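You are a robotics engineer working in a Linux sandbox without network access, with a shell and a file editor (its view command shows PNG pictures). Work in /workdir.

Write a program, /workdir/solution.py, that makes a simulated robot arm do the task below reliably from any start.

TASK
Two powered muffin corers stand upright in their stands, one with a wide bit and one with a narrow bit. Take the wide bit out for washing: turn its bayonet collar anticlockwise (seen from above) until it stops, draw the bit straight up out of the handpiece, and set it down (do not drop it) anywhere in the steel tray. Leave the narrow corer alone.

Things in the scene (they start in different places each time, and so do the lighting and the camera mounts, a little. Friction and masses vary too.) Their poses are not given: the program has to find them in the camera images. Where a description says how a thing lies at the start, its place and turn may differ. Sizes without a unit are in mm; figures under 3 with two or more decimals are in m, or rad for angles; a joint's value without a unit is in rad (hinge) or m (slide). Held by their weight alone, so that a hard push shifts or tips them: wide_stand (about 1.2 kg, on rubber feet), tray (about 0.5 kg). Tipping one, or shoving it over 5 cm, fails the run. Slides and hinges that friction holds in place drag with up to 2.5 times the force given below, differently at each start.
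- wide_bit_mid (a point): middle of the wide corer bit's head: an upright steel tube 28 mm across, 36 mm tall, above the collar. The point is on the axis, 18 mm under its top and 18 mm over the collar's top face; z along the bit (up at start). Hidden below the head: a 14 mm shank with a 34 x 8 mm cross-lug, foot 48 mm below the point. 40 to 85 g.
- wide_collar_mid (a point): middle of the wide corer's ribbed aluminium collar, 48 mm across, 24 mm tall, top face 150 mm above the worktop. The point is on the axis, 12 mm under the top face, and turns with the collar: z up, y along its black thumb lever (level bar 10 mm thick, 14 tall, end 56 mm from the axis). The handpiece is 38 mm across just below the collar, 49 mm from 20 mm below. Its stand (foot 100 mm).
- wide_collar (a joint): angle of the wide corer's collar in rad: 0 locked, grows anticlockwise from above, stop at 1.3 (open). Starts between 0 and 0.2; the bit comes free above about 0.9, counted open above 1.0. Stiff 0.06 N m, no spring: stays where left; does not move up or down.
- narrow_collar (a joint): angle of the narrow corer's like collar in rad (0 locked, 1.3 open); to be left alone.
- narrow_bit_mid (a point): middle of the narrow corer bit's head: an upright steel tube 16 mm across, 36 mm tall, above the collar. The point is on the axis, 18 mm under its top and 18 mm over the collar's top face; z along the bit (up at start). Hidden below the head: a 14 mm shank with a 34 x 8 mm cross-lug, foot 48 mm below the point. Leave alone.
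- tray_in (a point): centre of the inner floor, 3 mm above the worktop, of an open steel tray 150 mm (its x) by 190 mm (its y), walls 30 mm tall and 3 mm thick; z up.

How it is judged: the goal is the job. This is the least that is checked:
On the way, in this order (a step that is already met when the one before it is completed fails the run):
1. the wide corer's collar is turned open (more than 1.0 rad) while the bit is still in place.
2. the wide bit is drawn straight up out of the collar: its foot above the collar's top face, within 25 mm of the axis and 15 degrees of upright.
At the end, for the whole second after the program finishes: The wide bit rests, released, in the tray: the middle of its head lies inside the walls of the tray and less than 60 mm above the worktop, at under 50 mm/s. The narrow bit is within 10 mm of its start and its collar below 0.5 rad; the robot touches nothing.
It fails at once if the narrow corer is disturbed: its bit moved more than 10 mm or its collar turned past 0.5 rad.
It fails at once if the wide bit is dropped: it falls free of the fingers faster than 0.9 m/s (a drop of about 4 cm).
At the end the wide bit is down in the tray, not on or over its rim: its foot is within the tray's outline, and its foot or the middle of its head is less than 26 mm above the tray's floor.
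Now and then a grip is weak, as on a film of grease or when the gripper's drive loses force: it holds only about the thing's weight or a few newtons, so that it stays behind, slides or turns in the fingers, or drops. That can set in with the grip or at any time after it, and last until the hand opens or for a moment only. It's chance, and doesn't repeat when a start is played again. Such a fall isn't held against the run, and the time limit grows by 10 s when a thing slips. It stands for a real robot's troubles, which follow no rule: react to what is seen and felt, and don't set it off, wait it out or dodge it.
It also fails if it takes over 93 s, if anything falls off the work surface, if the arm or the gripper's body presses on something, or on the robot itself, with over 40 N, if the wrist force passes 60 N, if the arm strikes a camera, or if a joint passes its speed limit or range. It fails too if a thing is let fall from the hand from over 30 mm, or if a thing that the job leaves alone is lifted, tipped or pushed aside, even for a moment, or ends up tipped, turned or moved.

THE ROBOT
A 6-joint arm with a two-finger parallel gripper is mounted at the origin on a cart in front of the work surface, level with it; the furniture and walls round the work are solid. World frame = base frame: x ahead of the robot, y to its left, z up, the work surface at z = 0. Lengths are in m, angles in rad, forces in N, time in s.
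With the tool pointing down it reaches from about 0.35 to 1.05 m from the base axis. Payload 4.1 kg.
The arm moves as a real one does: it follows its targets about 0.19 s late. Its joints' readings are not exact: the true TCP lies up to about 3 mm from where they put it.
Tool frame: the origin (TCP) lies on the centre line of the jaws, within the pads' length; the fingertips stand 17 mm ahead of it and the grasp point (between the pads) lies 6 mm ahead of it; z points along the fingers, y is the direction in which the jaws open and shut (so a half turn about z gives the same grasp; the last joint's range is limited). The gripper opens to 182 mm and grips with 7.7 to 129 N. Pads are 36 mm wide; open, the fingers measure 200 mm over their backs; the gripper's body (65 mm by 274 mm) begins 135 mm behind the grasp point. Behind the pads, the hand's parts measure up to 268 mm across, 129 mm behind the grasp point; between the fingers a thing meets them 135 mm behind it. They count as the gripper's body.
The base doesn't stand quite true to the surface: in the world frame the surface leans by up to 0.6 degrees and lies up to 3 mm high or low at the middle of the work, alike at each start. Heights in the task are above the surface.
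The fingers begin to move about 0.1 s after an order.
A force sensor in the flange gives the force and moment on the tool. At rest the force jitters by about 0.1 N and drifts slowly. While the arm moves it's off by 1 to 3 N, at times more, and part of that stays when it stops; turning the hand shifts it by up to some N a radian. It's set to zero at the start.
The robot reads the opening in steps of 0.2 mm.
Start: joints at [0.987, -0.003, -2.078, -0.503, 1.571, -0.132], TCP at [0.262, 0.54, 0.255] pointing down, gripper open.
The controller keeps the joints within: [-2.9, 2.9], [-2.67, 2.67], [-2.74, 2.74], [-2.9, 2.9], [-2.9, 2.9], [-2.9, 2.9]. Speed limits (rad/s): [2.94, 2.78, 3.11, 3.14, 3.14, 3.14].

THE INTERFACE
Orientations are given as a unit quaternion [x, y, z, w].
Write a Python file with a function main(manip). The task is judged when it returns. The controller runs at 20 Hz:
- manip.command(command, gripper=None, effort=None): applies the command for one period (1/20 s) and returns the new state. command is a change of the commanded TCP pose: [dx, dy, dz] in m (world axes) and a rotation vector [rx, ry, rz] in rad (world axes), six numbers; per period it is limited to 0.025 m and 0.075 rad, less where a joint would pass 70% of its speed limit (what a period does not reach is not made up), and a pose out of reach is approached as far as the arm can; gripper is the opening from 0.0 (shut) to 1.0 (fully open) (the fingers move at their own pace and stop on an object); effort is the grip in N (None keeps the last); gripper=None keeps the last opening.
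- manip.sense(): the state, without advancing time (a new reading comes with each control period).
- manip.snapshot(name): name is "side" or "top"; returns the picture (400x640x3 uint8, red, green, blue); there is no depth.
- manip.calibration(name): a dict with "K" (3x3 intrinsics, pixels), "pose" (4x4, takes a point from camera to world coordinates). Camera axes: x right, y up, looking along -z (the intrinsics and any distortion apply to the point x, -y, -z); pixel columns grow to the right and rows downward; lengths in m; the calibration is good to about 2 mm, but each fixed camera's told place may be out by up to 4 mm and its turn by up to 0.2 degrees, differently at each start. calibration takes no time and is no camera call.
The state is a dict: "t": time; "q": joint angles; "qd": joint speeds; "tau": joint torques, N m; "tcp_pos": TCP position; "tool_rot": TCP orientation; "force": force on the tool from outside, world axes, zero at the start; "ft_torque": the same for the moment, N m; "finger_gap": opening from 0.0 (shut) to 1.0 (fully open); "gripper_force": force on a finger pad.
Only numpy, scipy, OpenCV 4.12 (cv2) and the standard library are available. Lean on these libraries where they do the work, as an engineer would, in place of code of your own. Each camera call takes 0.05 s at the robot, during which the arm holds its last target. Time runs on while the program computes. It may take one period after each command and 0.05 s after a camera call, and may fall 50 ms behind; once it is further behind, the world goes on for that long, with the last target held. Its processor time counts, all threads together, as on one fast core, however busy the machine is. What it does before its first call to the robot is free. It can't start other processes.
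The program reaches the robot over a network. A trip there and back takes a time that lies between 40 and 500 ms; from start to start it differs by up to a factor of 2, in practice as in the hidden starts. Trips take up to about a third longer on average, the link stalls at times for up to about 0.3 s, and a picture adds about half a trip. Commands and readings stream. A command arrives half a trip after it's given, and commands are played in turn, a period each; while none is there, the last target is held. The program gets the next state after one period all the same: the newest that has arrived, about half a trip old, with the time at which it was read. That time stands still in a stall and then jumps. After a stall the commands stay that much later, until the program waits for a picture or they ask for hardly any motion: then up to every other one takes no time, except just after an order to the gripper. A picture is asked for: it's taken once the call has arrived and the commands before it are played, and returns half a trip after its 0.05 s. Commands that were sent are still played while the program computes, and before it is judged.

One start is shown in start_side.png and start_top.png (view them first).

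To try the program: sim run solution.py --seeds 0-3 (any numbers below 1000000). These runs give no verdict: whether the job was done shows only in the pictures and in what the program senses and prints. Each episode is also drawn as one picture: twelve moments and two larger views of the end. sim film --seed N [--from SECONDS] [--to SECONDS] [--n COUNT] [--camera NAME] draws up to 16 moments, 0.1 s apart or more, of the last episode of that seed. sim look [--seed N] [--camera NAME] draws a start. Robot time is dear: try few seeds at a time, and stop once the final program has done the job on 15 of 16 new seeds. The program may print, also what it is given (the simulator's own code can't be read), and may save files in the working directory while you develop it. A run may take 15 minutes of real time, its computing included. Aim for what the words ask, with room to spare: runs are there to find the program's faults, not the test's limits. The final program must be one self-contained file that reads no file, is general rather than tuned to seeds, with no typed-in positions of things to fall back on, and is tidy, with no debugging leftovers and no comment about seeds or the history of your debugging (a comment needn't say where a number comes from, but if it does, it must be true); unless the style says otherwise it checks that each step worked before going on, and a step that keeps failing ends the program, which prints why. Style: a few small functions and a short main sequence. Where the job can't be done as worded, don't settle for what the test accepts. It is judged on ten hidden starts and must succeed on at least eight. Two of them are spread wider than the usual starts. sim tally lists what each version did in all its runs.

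View /workdir/start_side.png

View /workdir/start_top.png

```bash
cd /workdir; ls -la; sim --help; sim run --help; sim look --help; sim film --help; nproc; python3 -V
```

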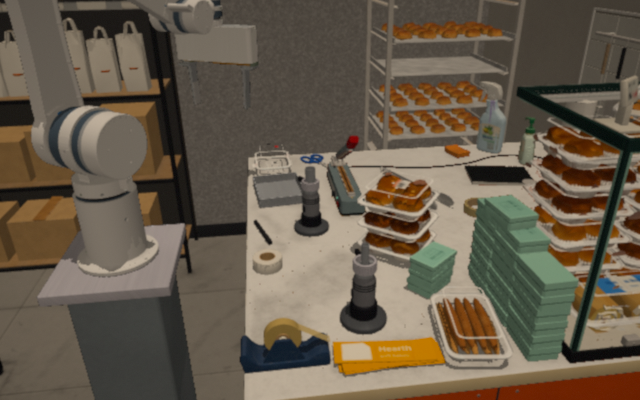

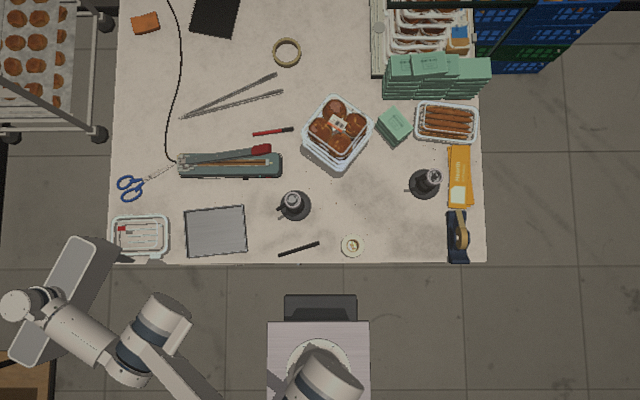

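```text
total 740
drwxr-xr-x  3 agent agent   4096 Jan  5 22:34 .
drwxr-xr-x 23 root  root    4096 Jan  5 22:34 ..
drwxr-xr-x  2 agent agent   4096 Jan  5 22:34 pics
-rw-r--r--  1 agent agent 342794 Jan  1  1970 start_side.png
-rw-r--r--  1 agent agent 398190 Jan  1  1970 start_top.png
usage: sim [-h] {run,look,film,tally} ...

positional arguments:
  {run,look,film,tally}

options:
  -h, --help            show this help message and exit
usage: sim run [-h] [--seeds SEEDS] [--film] program

positional arguments:
  program

options:
  -h, --help     show this help message and exit
  --seeds SEEDS
  --film
usage: sim look [-h] [--seed SEED] [--camera CAMERA]

options:
  -h, --help       show this help message and exit
  --seed SEED
  --camera CAMERA
usage: sim film [-h] [--seed SEED] [--from START] [--to STOP] [--n N]
                [--camera CAMERA]

options:
  -h, --help       show this help message and exit
  --seed SEED
  --from START
  --to STOP
  --n N
  --camera CAMERA
4
Python 3.13.15
```

```bash
cd /workdir; for s in 0 1 2; do sim look --seed $s; done; ls -la pics; sim tally; python3 -c "import cv2,scipy;print(cv2.__version__,scipy.__version__)"; python3 -c "import matplotlib"; pip list 2>/dev/null
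```

```text
picture: /workdir/pics/look_1.png
picture: /workdir/pics/look_2.png
picture: /workdir/pics/look_3.png
total 1044
drwxr-xr-x 2 agent agent   4096 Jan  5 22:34 .
drwxr-xr-x 3 agent agent   4096 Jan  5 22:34 ..
-rw-r--r-- 1 agent agent 345052 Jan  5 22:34 look_1.png
-rw-r--r-- 1 agent agent 348912 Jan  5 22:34 look_2.png
-rw-r--r-- 1 agent agent 357531 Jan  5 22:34 look_3.png
no runs yet
4.12.0 1.16.1
Traceback (most recent call last):
  File "<string>", line 1, in <module>
    import matplotlib
ModuleNotFoundError: No module named 'matplotlib'
```

View /workdir/pics/look_1.png

View /workdir/pics/look_2.png

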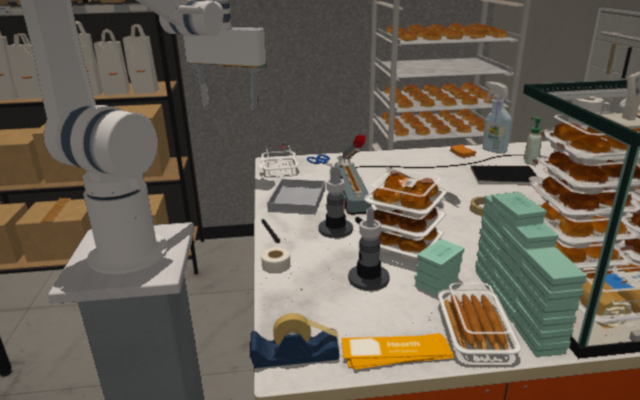

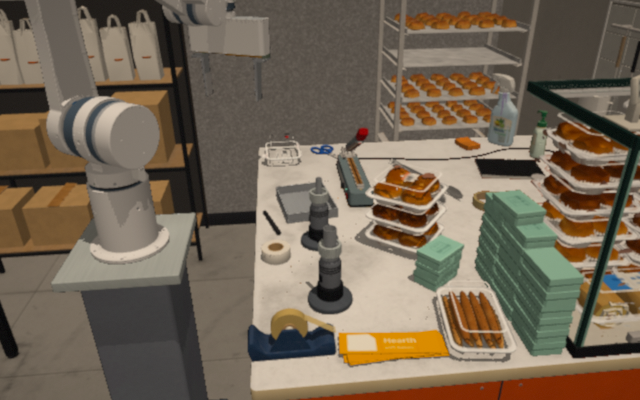

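```bash
cd /workdir; mkdir -p data; cat > cap.py <<'E'
import numpy as np, time, pickle
def main(manip):
    d={}
    for n in ('top','side'):
        d[n]=[manip.snapshot(n) for _ in range(2)]
        d['c'+n]=manip.calibration(n)
        print(manip.sense()['t'])
    d['s']=manip.sense()
    key=int(abs(d['ctop']['pose'][0][3])*1e7)%100000
    print('KEY',key)
    print(d['ctop'],d['cside'],d['s'])
    pickle.dump(d,open(f'/workdir/data/k{key}.pkl','wb'))
E
sim run cap.py --seeds 0-11 > cap.log; head -60 cap.log; grep -iE 'KEY|seed' cap.log; ls data
```

```text
seed 0: ran (3.32 s)
  peaks (forces smoothed over 0.04 s; joint_speed as a share of its limit): {'wrist_N': 0.02, 'joint_speed': 0.0}
  printed:
    0.85
    1.8333
    KEY 22051
    {'K': array([[451.15719944,   0.        , 319.17264648],
           [  0.        , 451.15719944, 199.78671898],
           [  0.        ,   0.        ,   1.        ]]), 'pose': array([[ 4.03758237e-03,  9.87768189e-01, -1.55877205e-01,
             3.32205135e-01],
           [-9.99991541e-01,  4.11063645e-03,  1.46318381e-04,
             8.04726847e-03],
           [ 7.85283163e-04,  1.55875296e-01,  9.87776430e-01,
             1.42171029e+00],
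           [ 0.00000000e+00,  0.00000000e+00,  0.00000000e+00,
             1.00000000e+00]])} {'K': array([[500.41935116,   0.        , 324.00551051],
           [  0.        , 500.41935116, 200.04988743],
           [  0.        ,   0.        ,   1.        ]]), 'pose': array([[ 0.99229435,  0.06459805, -0.10573083,  0.38191055],
           [-0.12314618,  0.42001956, -0.89912101, -1.19331698],
           [-0.01367245,  0.90521305,  0.42473804,  0.68180447],
           [ 0.        ,  0.        ,  0.        ,  1.        ]])} {'t': 1.8333, 'q': array([ 0.9865019 , -0.00295213, -2.07834743, -0.50316211,  1.57079461,
           -0.13150236]), 'qd': array([ 0.00074905, -0.00108158, -0.00118006, -0.00044942, -0.00115154,
            0.00131673]), 'tau': array([ 1.51633268e-01, -4.57827614e+01,  2.86320486e+01, -6.45211162e+00,
            2.16800244e-02, -2.12118948e-02]), 'tcp_pos': array([0.26221609, 0.53917402, 0.2547648 ]), 'tool_rot': array([ 8.47784526e-01,  5.30340345e-01, -6.53418848e-04,  2.98637156e-04]), 'force': array([ 0.06306977, -0.23105522, -0.25820678]), 'ft_torque': array([ 0.00136488, -0.00353869, -0.00287002]), 'gripper_force': 0.0, 'finger_gap': 0.9997804128238912}
seed 1: ran (4.37 s)
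  peaks (forces smoothed over 0.04 s; joint_speed as a share of its limit): {'wrist_N': 0.02, 'joint_speed': 0.0}
  printed:
    1.2333
    2.7417
    KEY 44726
    {'K': array([[451.15719944,   0.        , 319.17264648],
           [  0.        , 451.15719944, 199.78671898],
           [  0.        ,   0.        ,   1.        ]]), 'pose': array([[-0.01927467,  0.99114765, -0.13135761,  0.33447262],
           [-0.99980653, -0.01859198,  0.00642173, -0.00339392],
           [ 0.00392268,  0.13145598,  0.99131425,  1.41881105],
           [ 0.        ,  0.        ,  0.        ,  1.        ]])} {'K': array([[500.41935116,   0.        , 324.00551051],
           [  0.        , 500.41935116, 200.04988743],
           [  0.        ,   0.        ,   1.        ]]), 'pose': array([[ 0.99442236,  0.05093919, -0.09235455,  0.39929641],
           [-0.10541423,  0.45124882, -0.8861503 , -1.18815223],
           [-0.0034649 ,  0.89094315,  0.45410163,  0.70488117],
           [ 0.        ,  0.        ,  0.        ,  1.        ]])} {'t': 2.7417, 'q': array([ 0.9864906 , -0.00295968, -2.07835652, -0.50315525,  1.57080154,
           -0.13150976]), 'qd': array([-0.0004854 , -0.00083574,  0.00067387, -0.00028587, -0.00059005,
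            0.00044273]), 'tau': array([ 1.57408961e-01, -4.57849536e+01,  2.85863271e+01, -6.49400491e+00,
           -1.31618726e-02, -1.61124716e-03]), 'tcp_pos': array([0.26221703, 0.53916702, 0.25476235]), 'tool_rot': array([ 8.47785556e-01,  5.30338693e-01, -6.58680180e-04,  2.97224502e-04]), 'force': array([-0.04672254, -0.31731442, -0.21846294]), 'ft_torque': array([-0.00176869,  0.00063011, -0.00266186]), 'gripper_force': 0.0, 'finger_gap': 0.9997804128238912}
seed 2: ran (3.79 s)
  peaks (forces smoothed over 0.04 s; joint_speed as a share of its limit): {'wrist_N': 0.02, 'joint_speed': 0.0}
  printed:
    1.0333
    2.3083
    KEY 88288
    {'K': array([[451.15719944,   0.        , 319.17264648],
           [  0.        , 451.15719944, 199.78671898],
           [  0.        ,   0.        ,   1.        ]]), 'pose': array([[-0.02881079,  0.9881335 , -0.15087124,  0.31882885],
           [-0.99955089, -0.02972445, -0.00380374, -0.01000216],
           [-0.00824317,  0.15069389,  0.98854611,  1.44534049],
           [ 0.        ,  0.        ,  0.        ,  1.        ]])} {'K': array([[500.41935116,   0.        , 324.00551051],
           [  0.        , 500.41935116, 200.04988743],
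           [  0.        ,   0.        ,   1.        ]]), 'pose': array([[ 0.99344676,  0.0571918 , -0.09895777,  0.4038543 ],
           [-0.11384006,  0.41787787, -0.90134262, -1.19442904],
           [-0.01019714,  0.90670127,  0.42165013,  0.69963277],
seed 0: ran (3.32 s)
    KEY 22051
seed 1: ran (4.37 s)
    KEY 44726
seed 2: ran (3.79 s)
    KEY 88288
seed 3: ran (3.5 s)
    KEY 43400
seed 4: ran (4.95 s)
    KEY 62679
seed 5: ran (4.57 s)
    KEY 98794
seed 6: ran (3.75 s)
    KEY 85471
seed 7: ran (5.13 s)
    KEY 63185
seed 8: ran (3.79 s)
    KEY 88570
seed 9: ran (3.43 s)
    KEY 62393
seed 10: ran (3.29 s)
    KEY 23207
seed 11: ran (3.54 s)
    KEY 20700
k20700.pkl
k22051.pkl
k23207.pkl
k43400.pkl
k44726.pkl
k62393.pkl
k62679.pkl
k63185.pkl
k85471.pkl
k88288.pkl
k88570.pkl
k98794.pkl
```

```bash
cd /workdir; i=0; for k in $(grep KEY cap.log | awk '{print $2}'); do mv data/k$k.pkl data/s$i.pkl; i=$((i+1)); done; tail -5 cap.log
cat > m.py <<'E'
import pickle,cv2,numpy as np
D=[pickle.load(open(f'data/s{i}.pkl','rb')) for i in range(12)]
t=[cv2.resize(d['top'][0][100:290,100:500,::-1],None,fx=1.5,fy=1.5,interpolation=cv2.INTER_CUBIC) for d in D]
cv2.imwrite('pics/m_top.png',np.vstack([np.hstack(t[i:i+3]) for i in range(0,12,3)]))
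t=[cv2.resize(d['side'][0][130:360,230:460,::-1],None,fx=2,fy=2,interpolation=cv2.INTER_CUBIC) for d in D]
cv2.imwrite('pics/m_side.png',np.vstack([np.hstack(t[i:i+4]) for i in range(0,12,4)]))
for d in D: print([np.std(d[n][0].astype(float)-d[n][1])/1.414 for n in ('top','side')])
E
python3 m.py
```

View /workdir/pics/m_top.png

View /workdir/pics/m_side.png

```text
           [ 0.        ,  0.        ,  0.        ,  1.        ]])} {'t': 2.0, 'q': array([ 0.98649664, -0.00295583, -2.07836261, -0.50316598,  1.57079054,
           -0.13151359]), 'qd': array([ 1.34872973e-03,  7.83001579e-04, -5.96925185e-04,  1.11288945e-03,
            3.26423732e-04,  1.75288176e-05]), 'tau': array([ 1.82971465e-01, -4.57697290e+01,  2.85917669e+01, -6.44689597e+00,
            3.92627636e-02,  1.59236239e-02]), 'tcp_pos': array([0.26221647, 0.53916672, 0.25475882]), 'tool_rot': array([ 8.47782937e-01,  5.30342880e-01, -6.56038414e-04,  3.02063525e-04]), 'force': array([-0.0531025 , -0.26791068,  0.10617551]), 'ft_torque': array([0.0035434 , 0.00489627, 0.00267766]), 'gripper_force': 0.0, 'finger_gap': 0.9997804128238912}
12 run
[np.float64(1.5573183050423147), np.float64(0.7358368205951195)]
[np.float64(1.559062472965591), np.float64(0.7252280323115929)]
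[np.float64(1.5696962655670752), np.float64(0.7009155410193836)]
[np.float64(1.5788240441446841), np.float64(0.7543703078212555)]
[np.float64(1.5760768632860558), np.float64(0.7077160287344431)]
[np.float64(1.6078621214208604), np.float64(0.7456370986715339)]
[np.float64(1.60706444100087), np.float64(0.7490104248602367)]
[np.float64(1.6382760680903365), np.float64(0.6835081471696054)]
[np.float64(1.5756300228305664), np.float64(0.6785456559476986)]
[np.float64(1.609740631398558), np.float64(0.6604324406408408)]
[np.float64(1.5009134357808287), np.float64(0.6592982934194401)]
[np.float64(1.599148586840882), np.float64(0.6756180755709824)]
```

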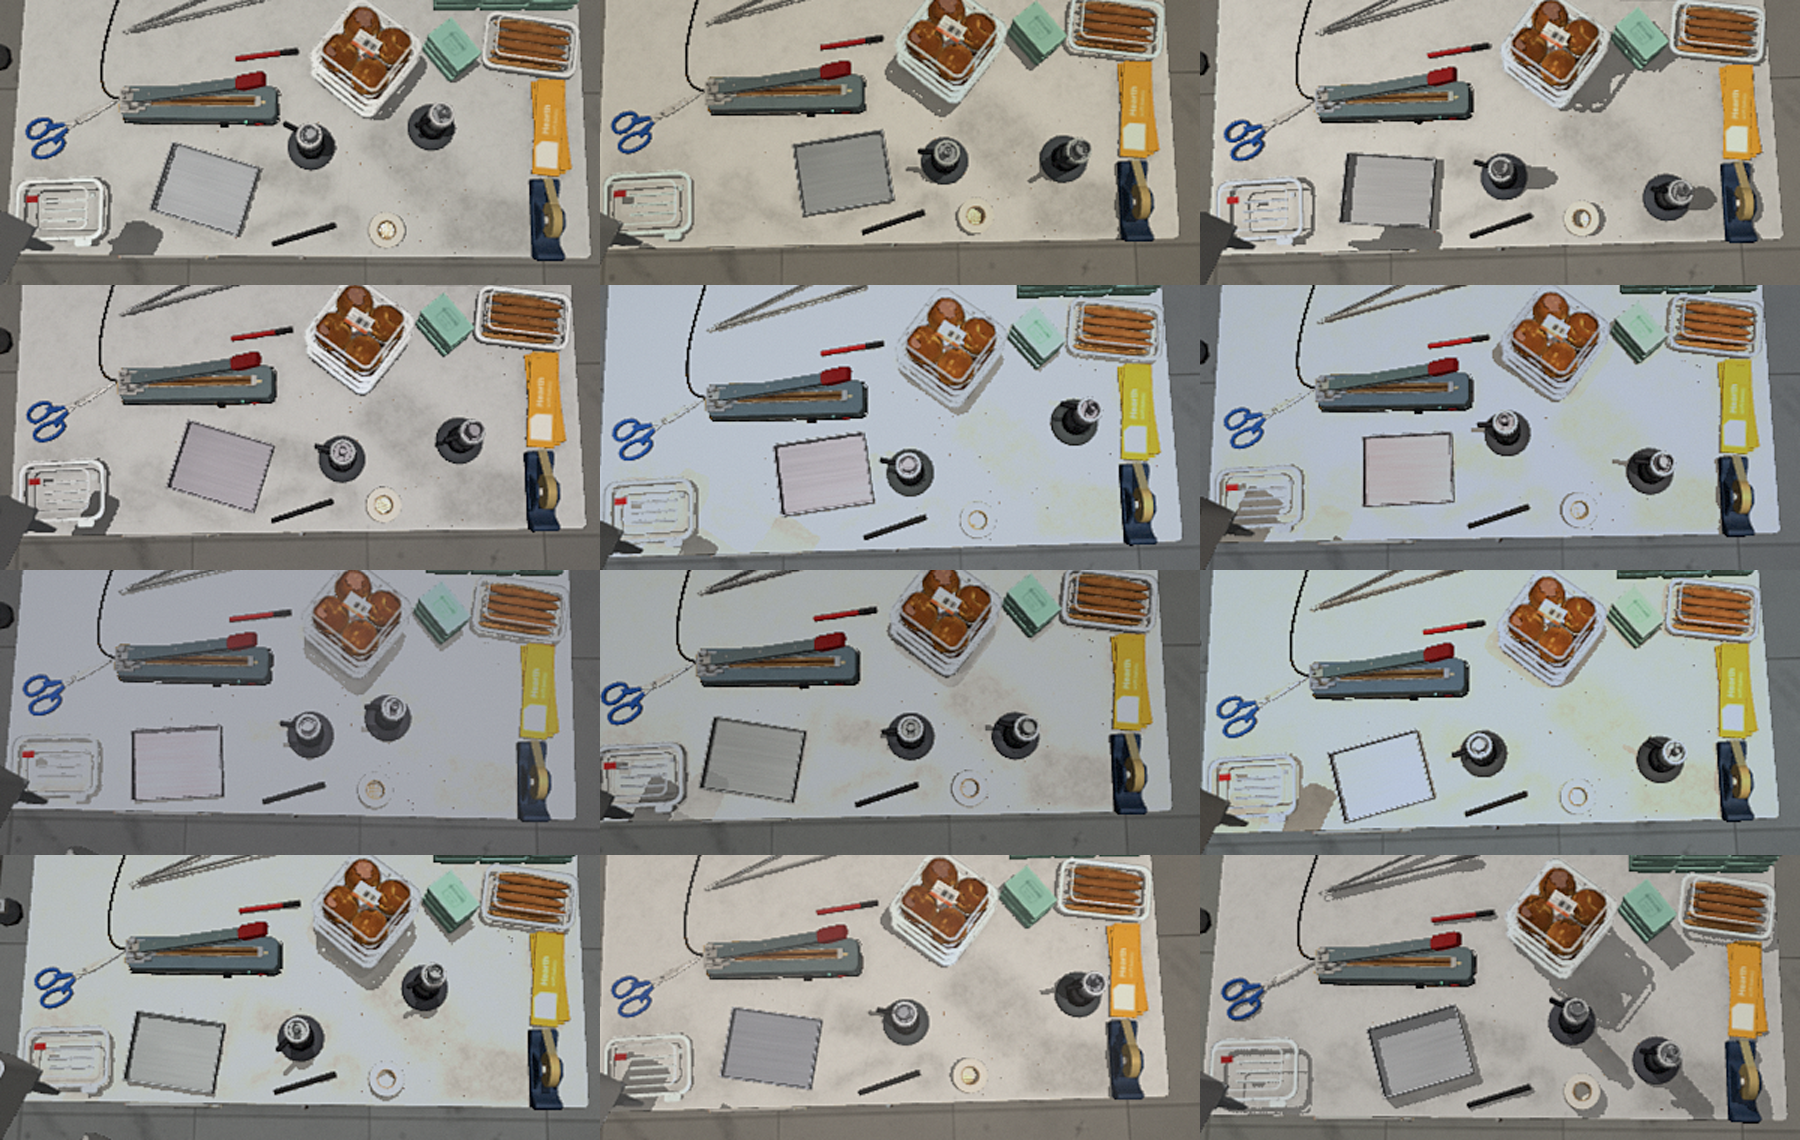

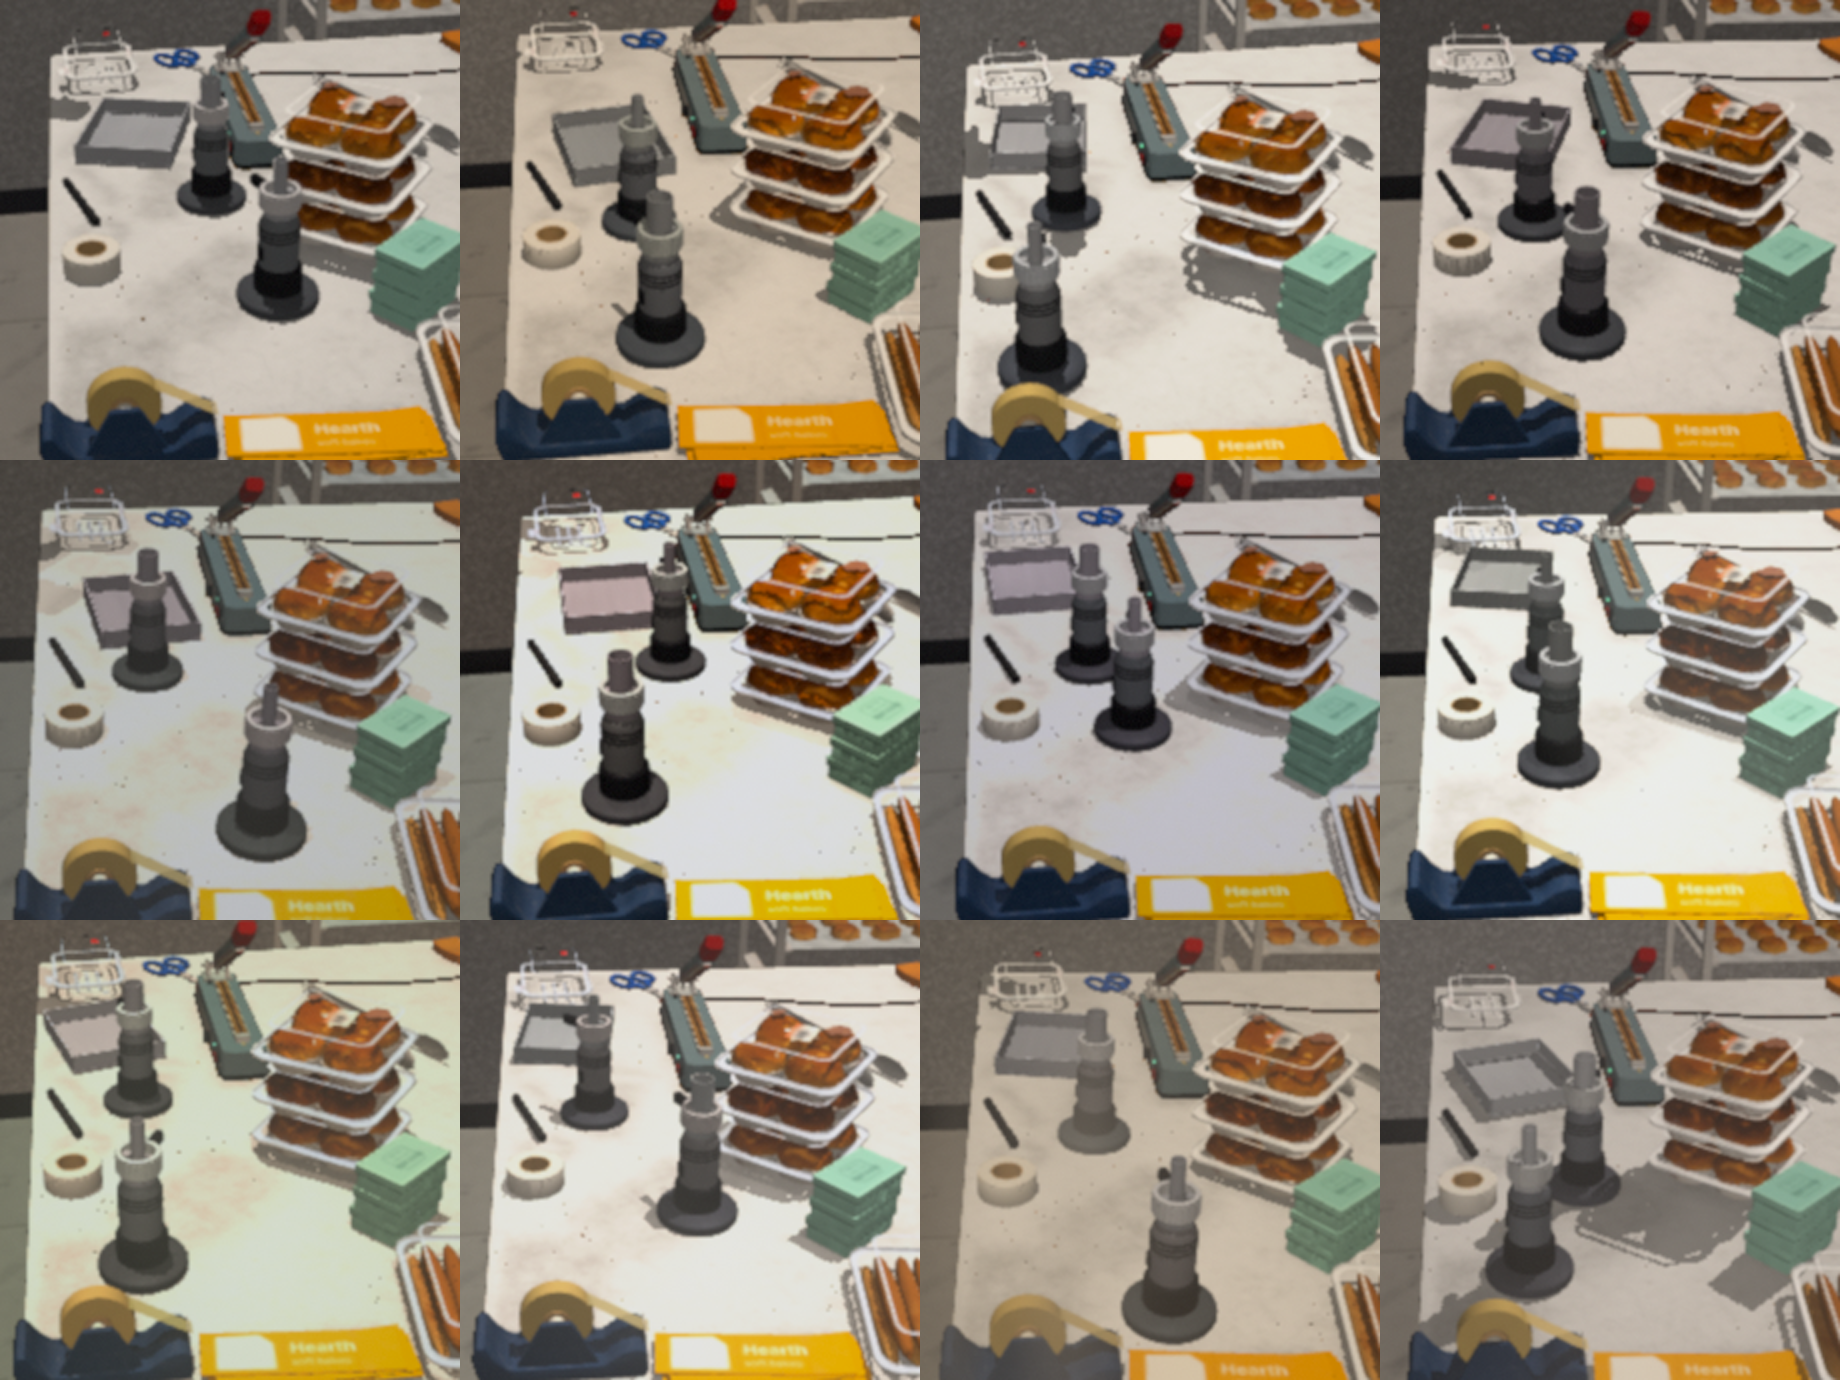

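```bash
cd /workdir; cat > v0.py <<'E'
import pickle,cv2,numpy as np
from scipy import ndimage
D=[pickle.load(open(f'data/s{i}.pkl','rb')) for i in range(12)]
def proj(c,P):
    P=np.asarray(P,float); T=c['pose']; q=(P-T[:3,3])@T[:3,:3]*[1,-1,-1]
    u=q@c['K'].T; return u[...,:2]/u[...,2:]
def samp(img,c,P):
    uv=proj(c,P); return ndimage.map_coordinates(img,[uv[...,1],uv[...,0]],order=1,mode='nearest')
def find(d):
    g=np.log(np.mean(d['top'],0).max(2)+5)
    xs=np.arange(.25,1.0,.002); ys=np.arange(-.6,.6,.002)
    X,Y=np.meshgrid(xs,ys,indexing='ij')
    o=samp(g,d['ctop'],np.stack([X,Y,0*X+.01],-1))
    L=[]
    for a in np.arange(16)*np.pi/8:
        v=np.array([np.cos(a),np.sin(a)])
        L.append(np.roll(o,-np.round(v*28).astype(int),(0,1))-np.roll(o,-np.round(v*21).astype(int),(0,1)))
    s=np.sort(L,0)[2:8].mean(0); s=cv2.GaussianBlur(s,(0,0),2)
    out=[]
    for k in range(3):
        i,j=np.unravel_index(s.argmax(),s.shape); out.append((xs[i],ys[j],s[i,j])); s[np.hypot(X-xs[i],Y-ys[j])<.08]=-9
    return np.array(out)
if __name__=='__main__':
  T=[];S=[]
  for d in D:
    f=find(d); print(f.round(3).tolist())
    for x,y,_ in sorted(f[:2].tolist(),key=lambda p:-p[1]):
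        u,v=proj(d['ctop'],[x,y,.1]).astype(int)
        T.append(cv2.resize(d['top'][0][v-25:v+25,u-25:u+25,::-1],None,fx=6,fy=6,interpolation=0))
        u,v=proj(d['cside'],[x,y,.09]).astype(int)
        S.append(cv2.resize(d['side'][0][v-50:v+50,u-25:u+25,::-1],None,fx=6,fy=6,interpolation=0))
  cv2.imwrite('pics/m_top.png',np.vstack([np.hstack(T[i:i+6]) for i in range(0,24,6)]))
  cv2.imwrite('pics/m_side.png',np.vstack([np.hstack(S[i:i+6]) for i in range(0,12,6)]))
E
python3 v0.py
```

View /workdir/pics/m_top.png

View /workdir/pics/m_side.png

```text
[[0.562, 0.046, 0.681], [0.604, -0.206, 0.628], [0.65, 0.16, 0.147]]
[[0.498, -0.292, 0.698], [0.5, -0.044, 0.697], [0.644, 0.164, 0.135]]
[[0.482, 0.052, 0.675], [0.428, -0.292, 0.602], [0.908, -0.278, 0.199]]
[[0.484, -0.028, 0.743], [0.518, -0.278, 0.625], [0.646, 0.404, 0.102]]
[[0.578, -0.32, 0.738], [0.484, 0.028, 0.731], [0.644, 0.156, 0.146]]
[[0.552, 0.04, 0.686], [0.464, -0.262, 0.685], [0.646, 0.406, 0.149]]
[[0.538, -0.138, 0.524], [0.5, 0.026, 0.5], [0.648, 0.408, 0.119]]
[[0.498, 0.01, 0.76], [0.496, -0.21, 0.682], [0.65, 0.158, 0.162]]
[[0.456, -0.288, 0.71], [0.48, 0.084, 0.662], [0.65, 0.156, 0.132]]
[[0.476, 0.072, 0.677], [0.586, -0.192, 0.66], [0.656, 0.16, 0.127]]
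[[0.552, -0.346, 0.658], [0.504, 0.024, 0.547], [0.648, 0.16, 0.096]]
[[0.446, -0.268, 0.627], [0.524, -0.09, 0.491], [0.898, -0.278, 0.156]]
```

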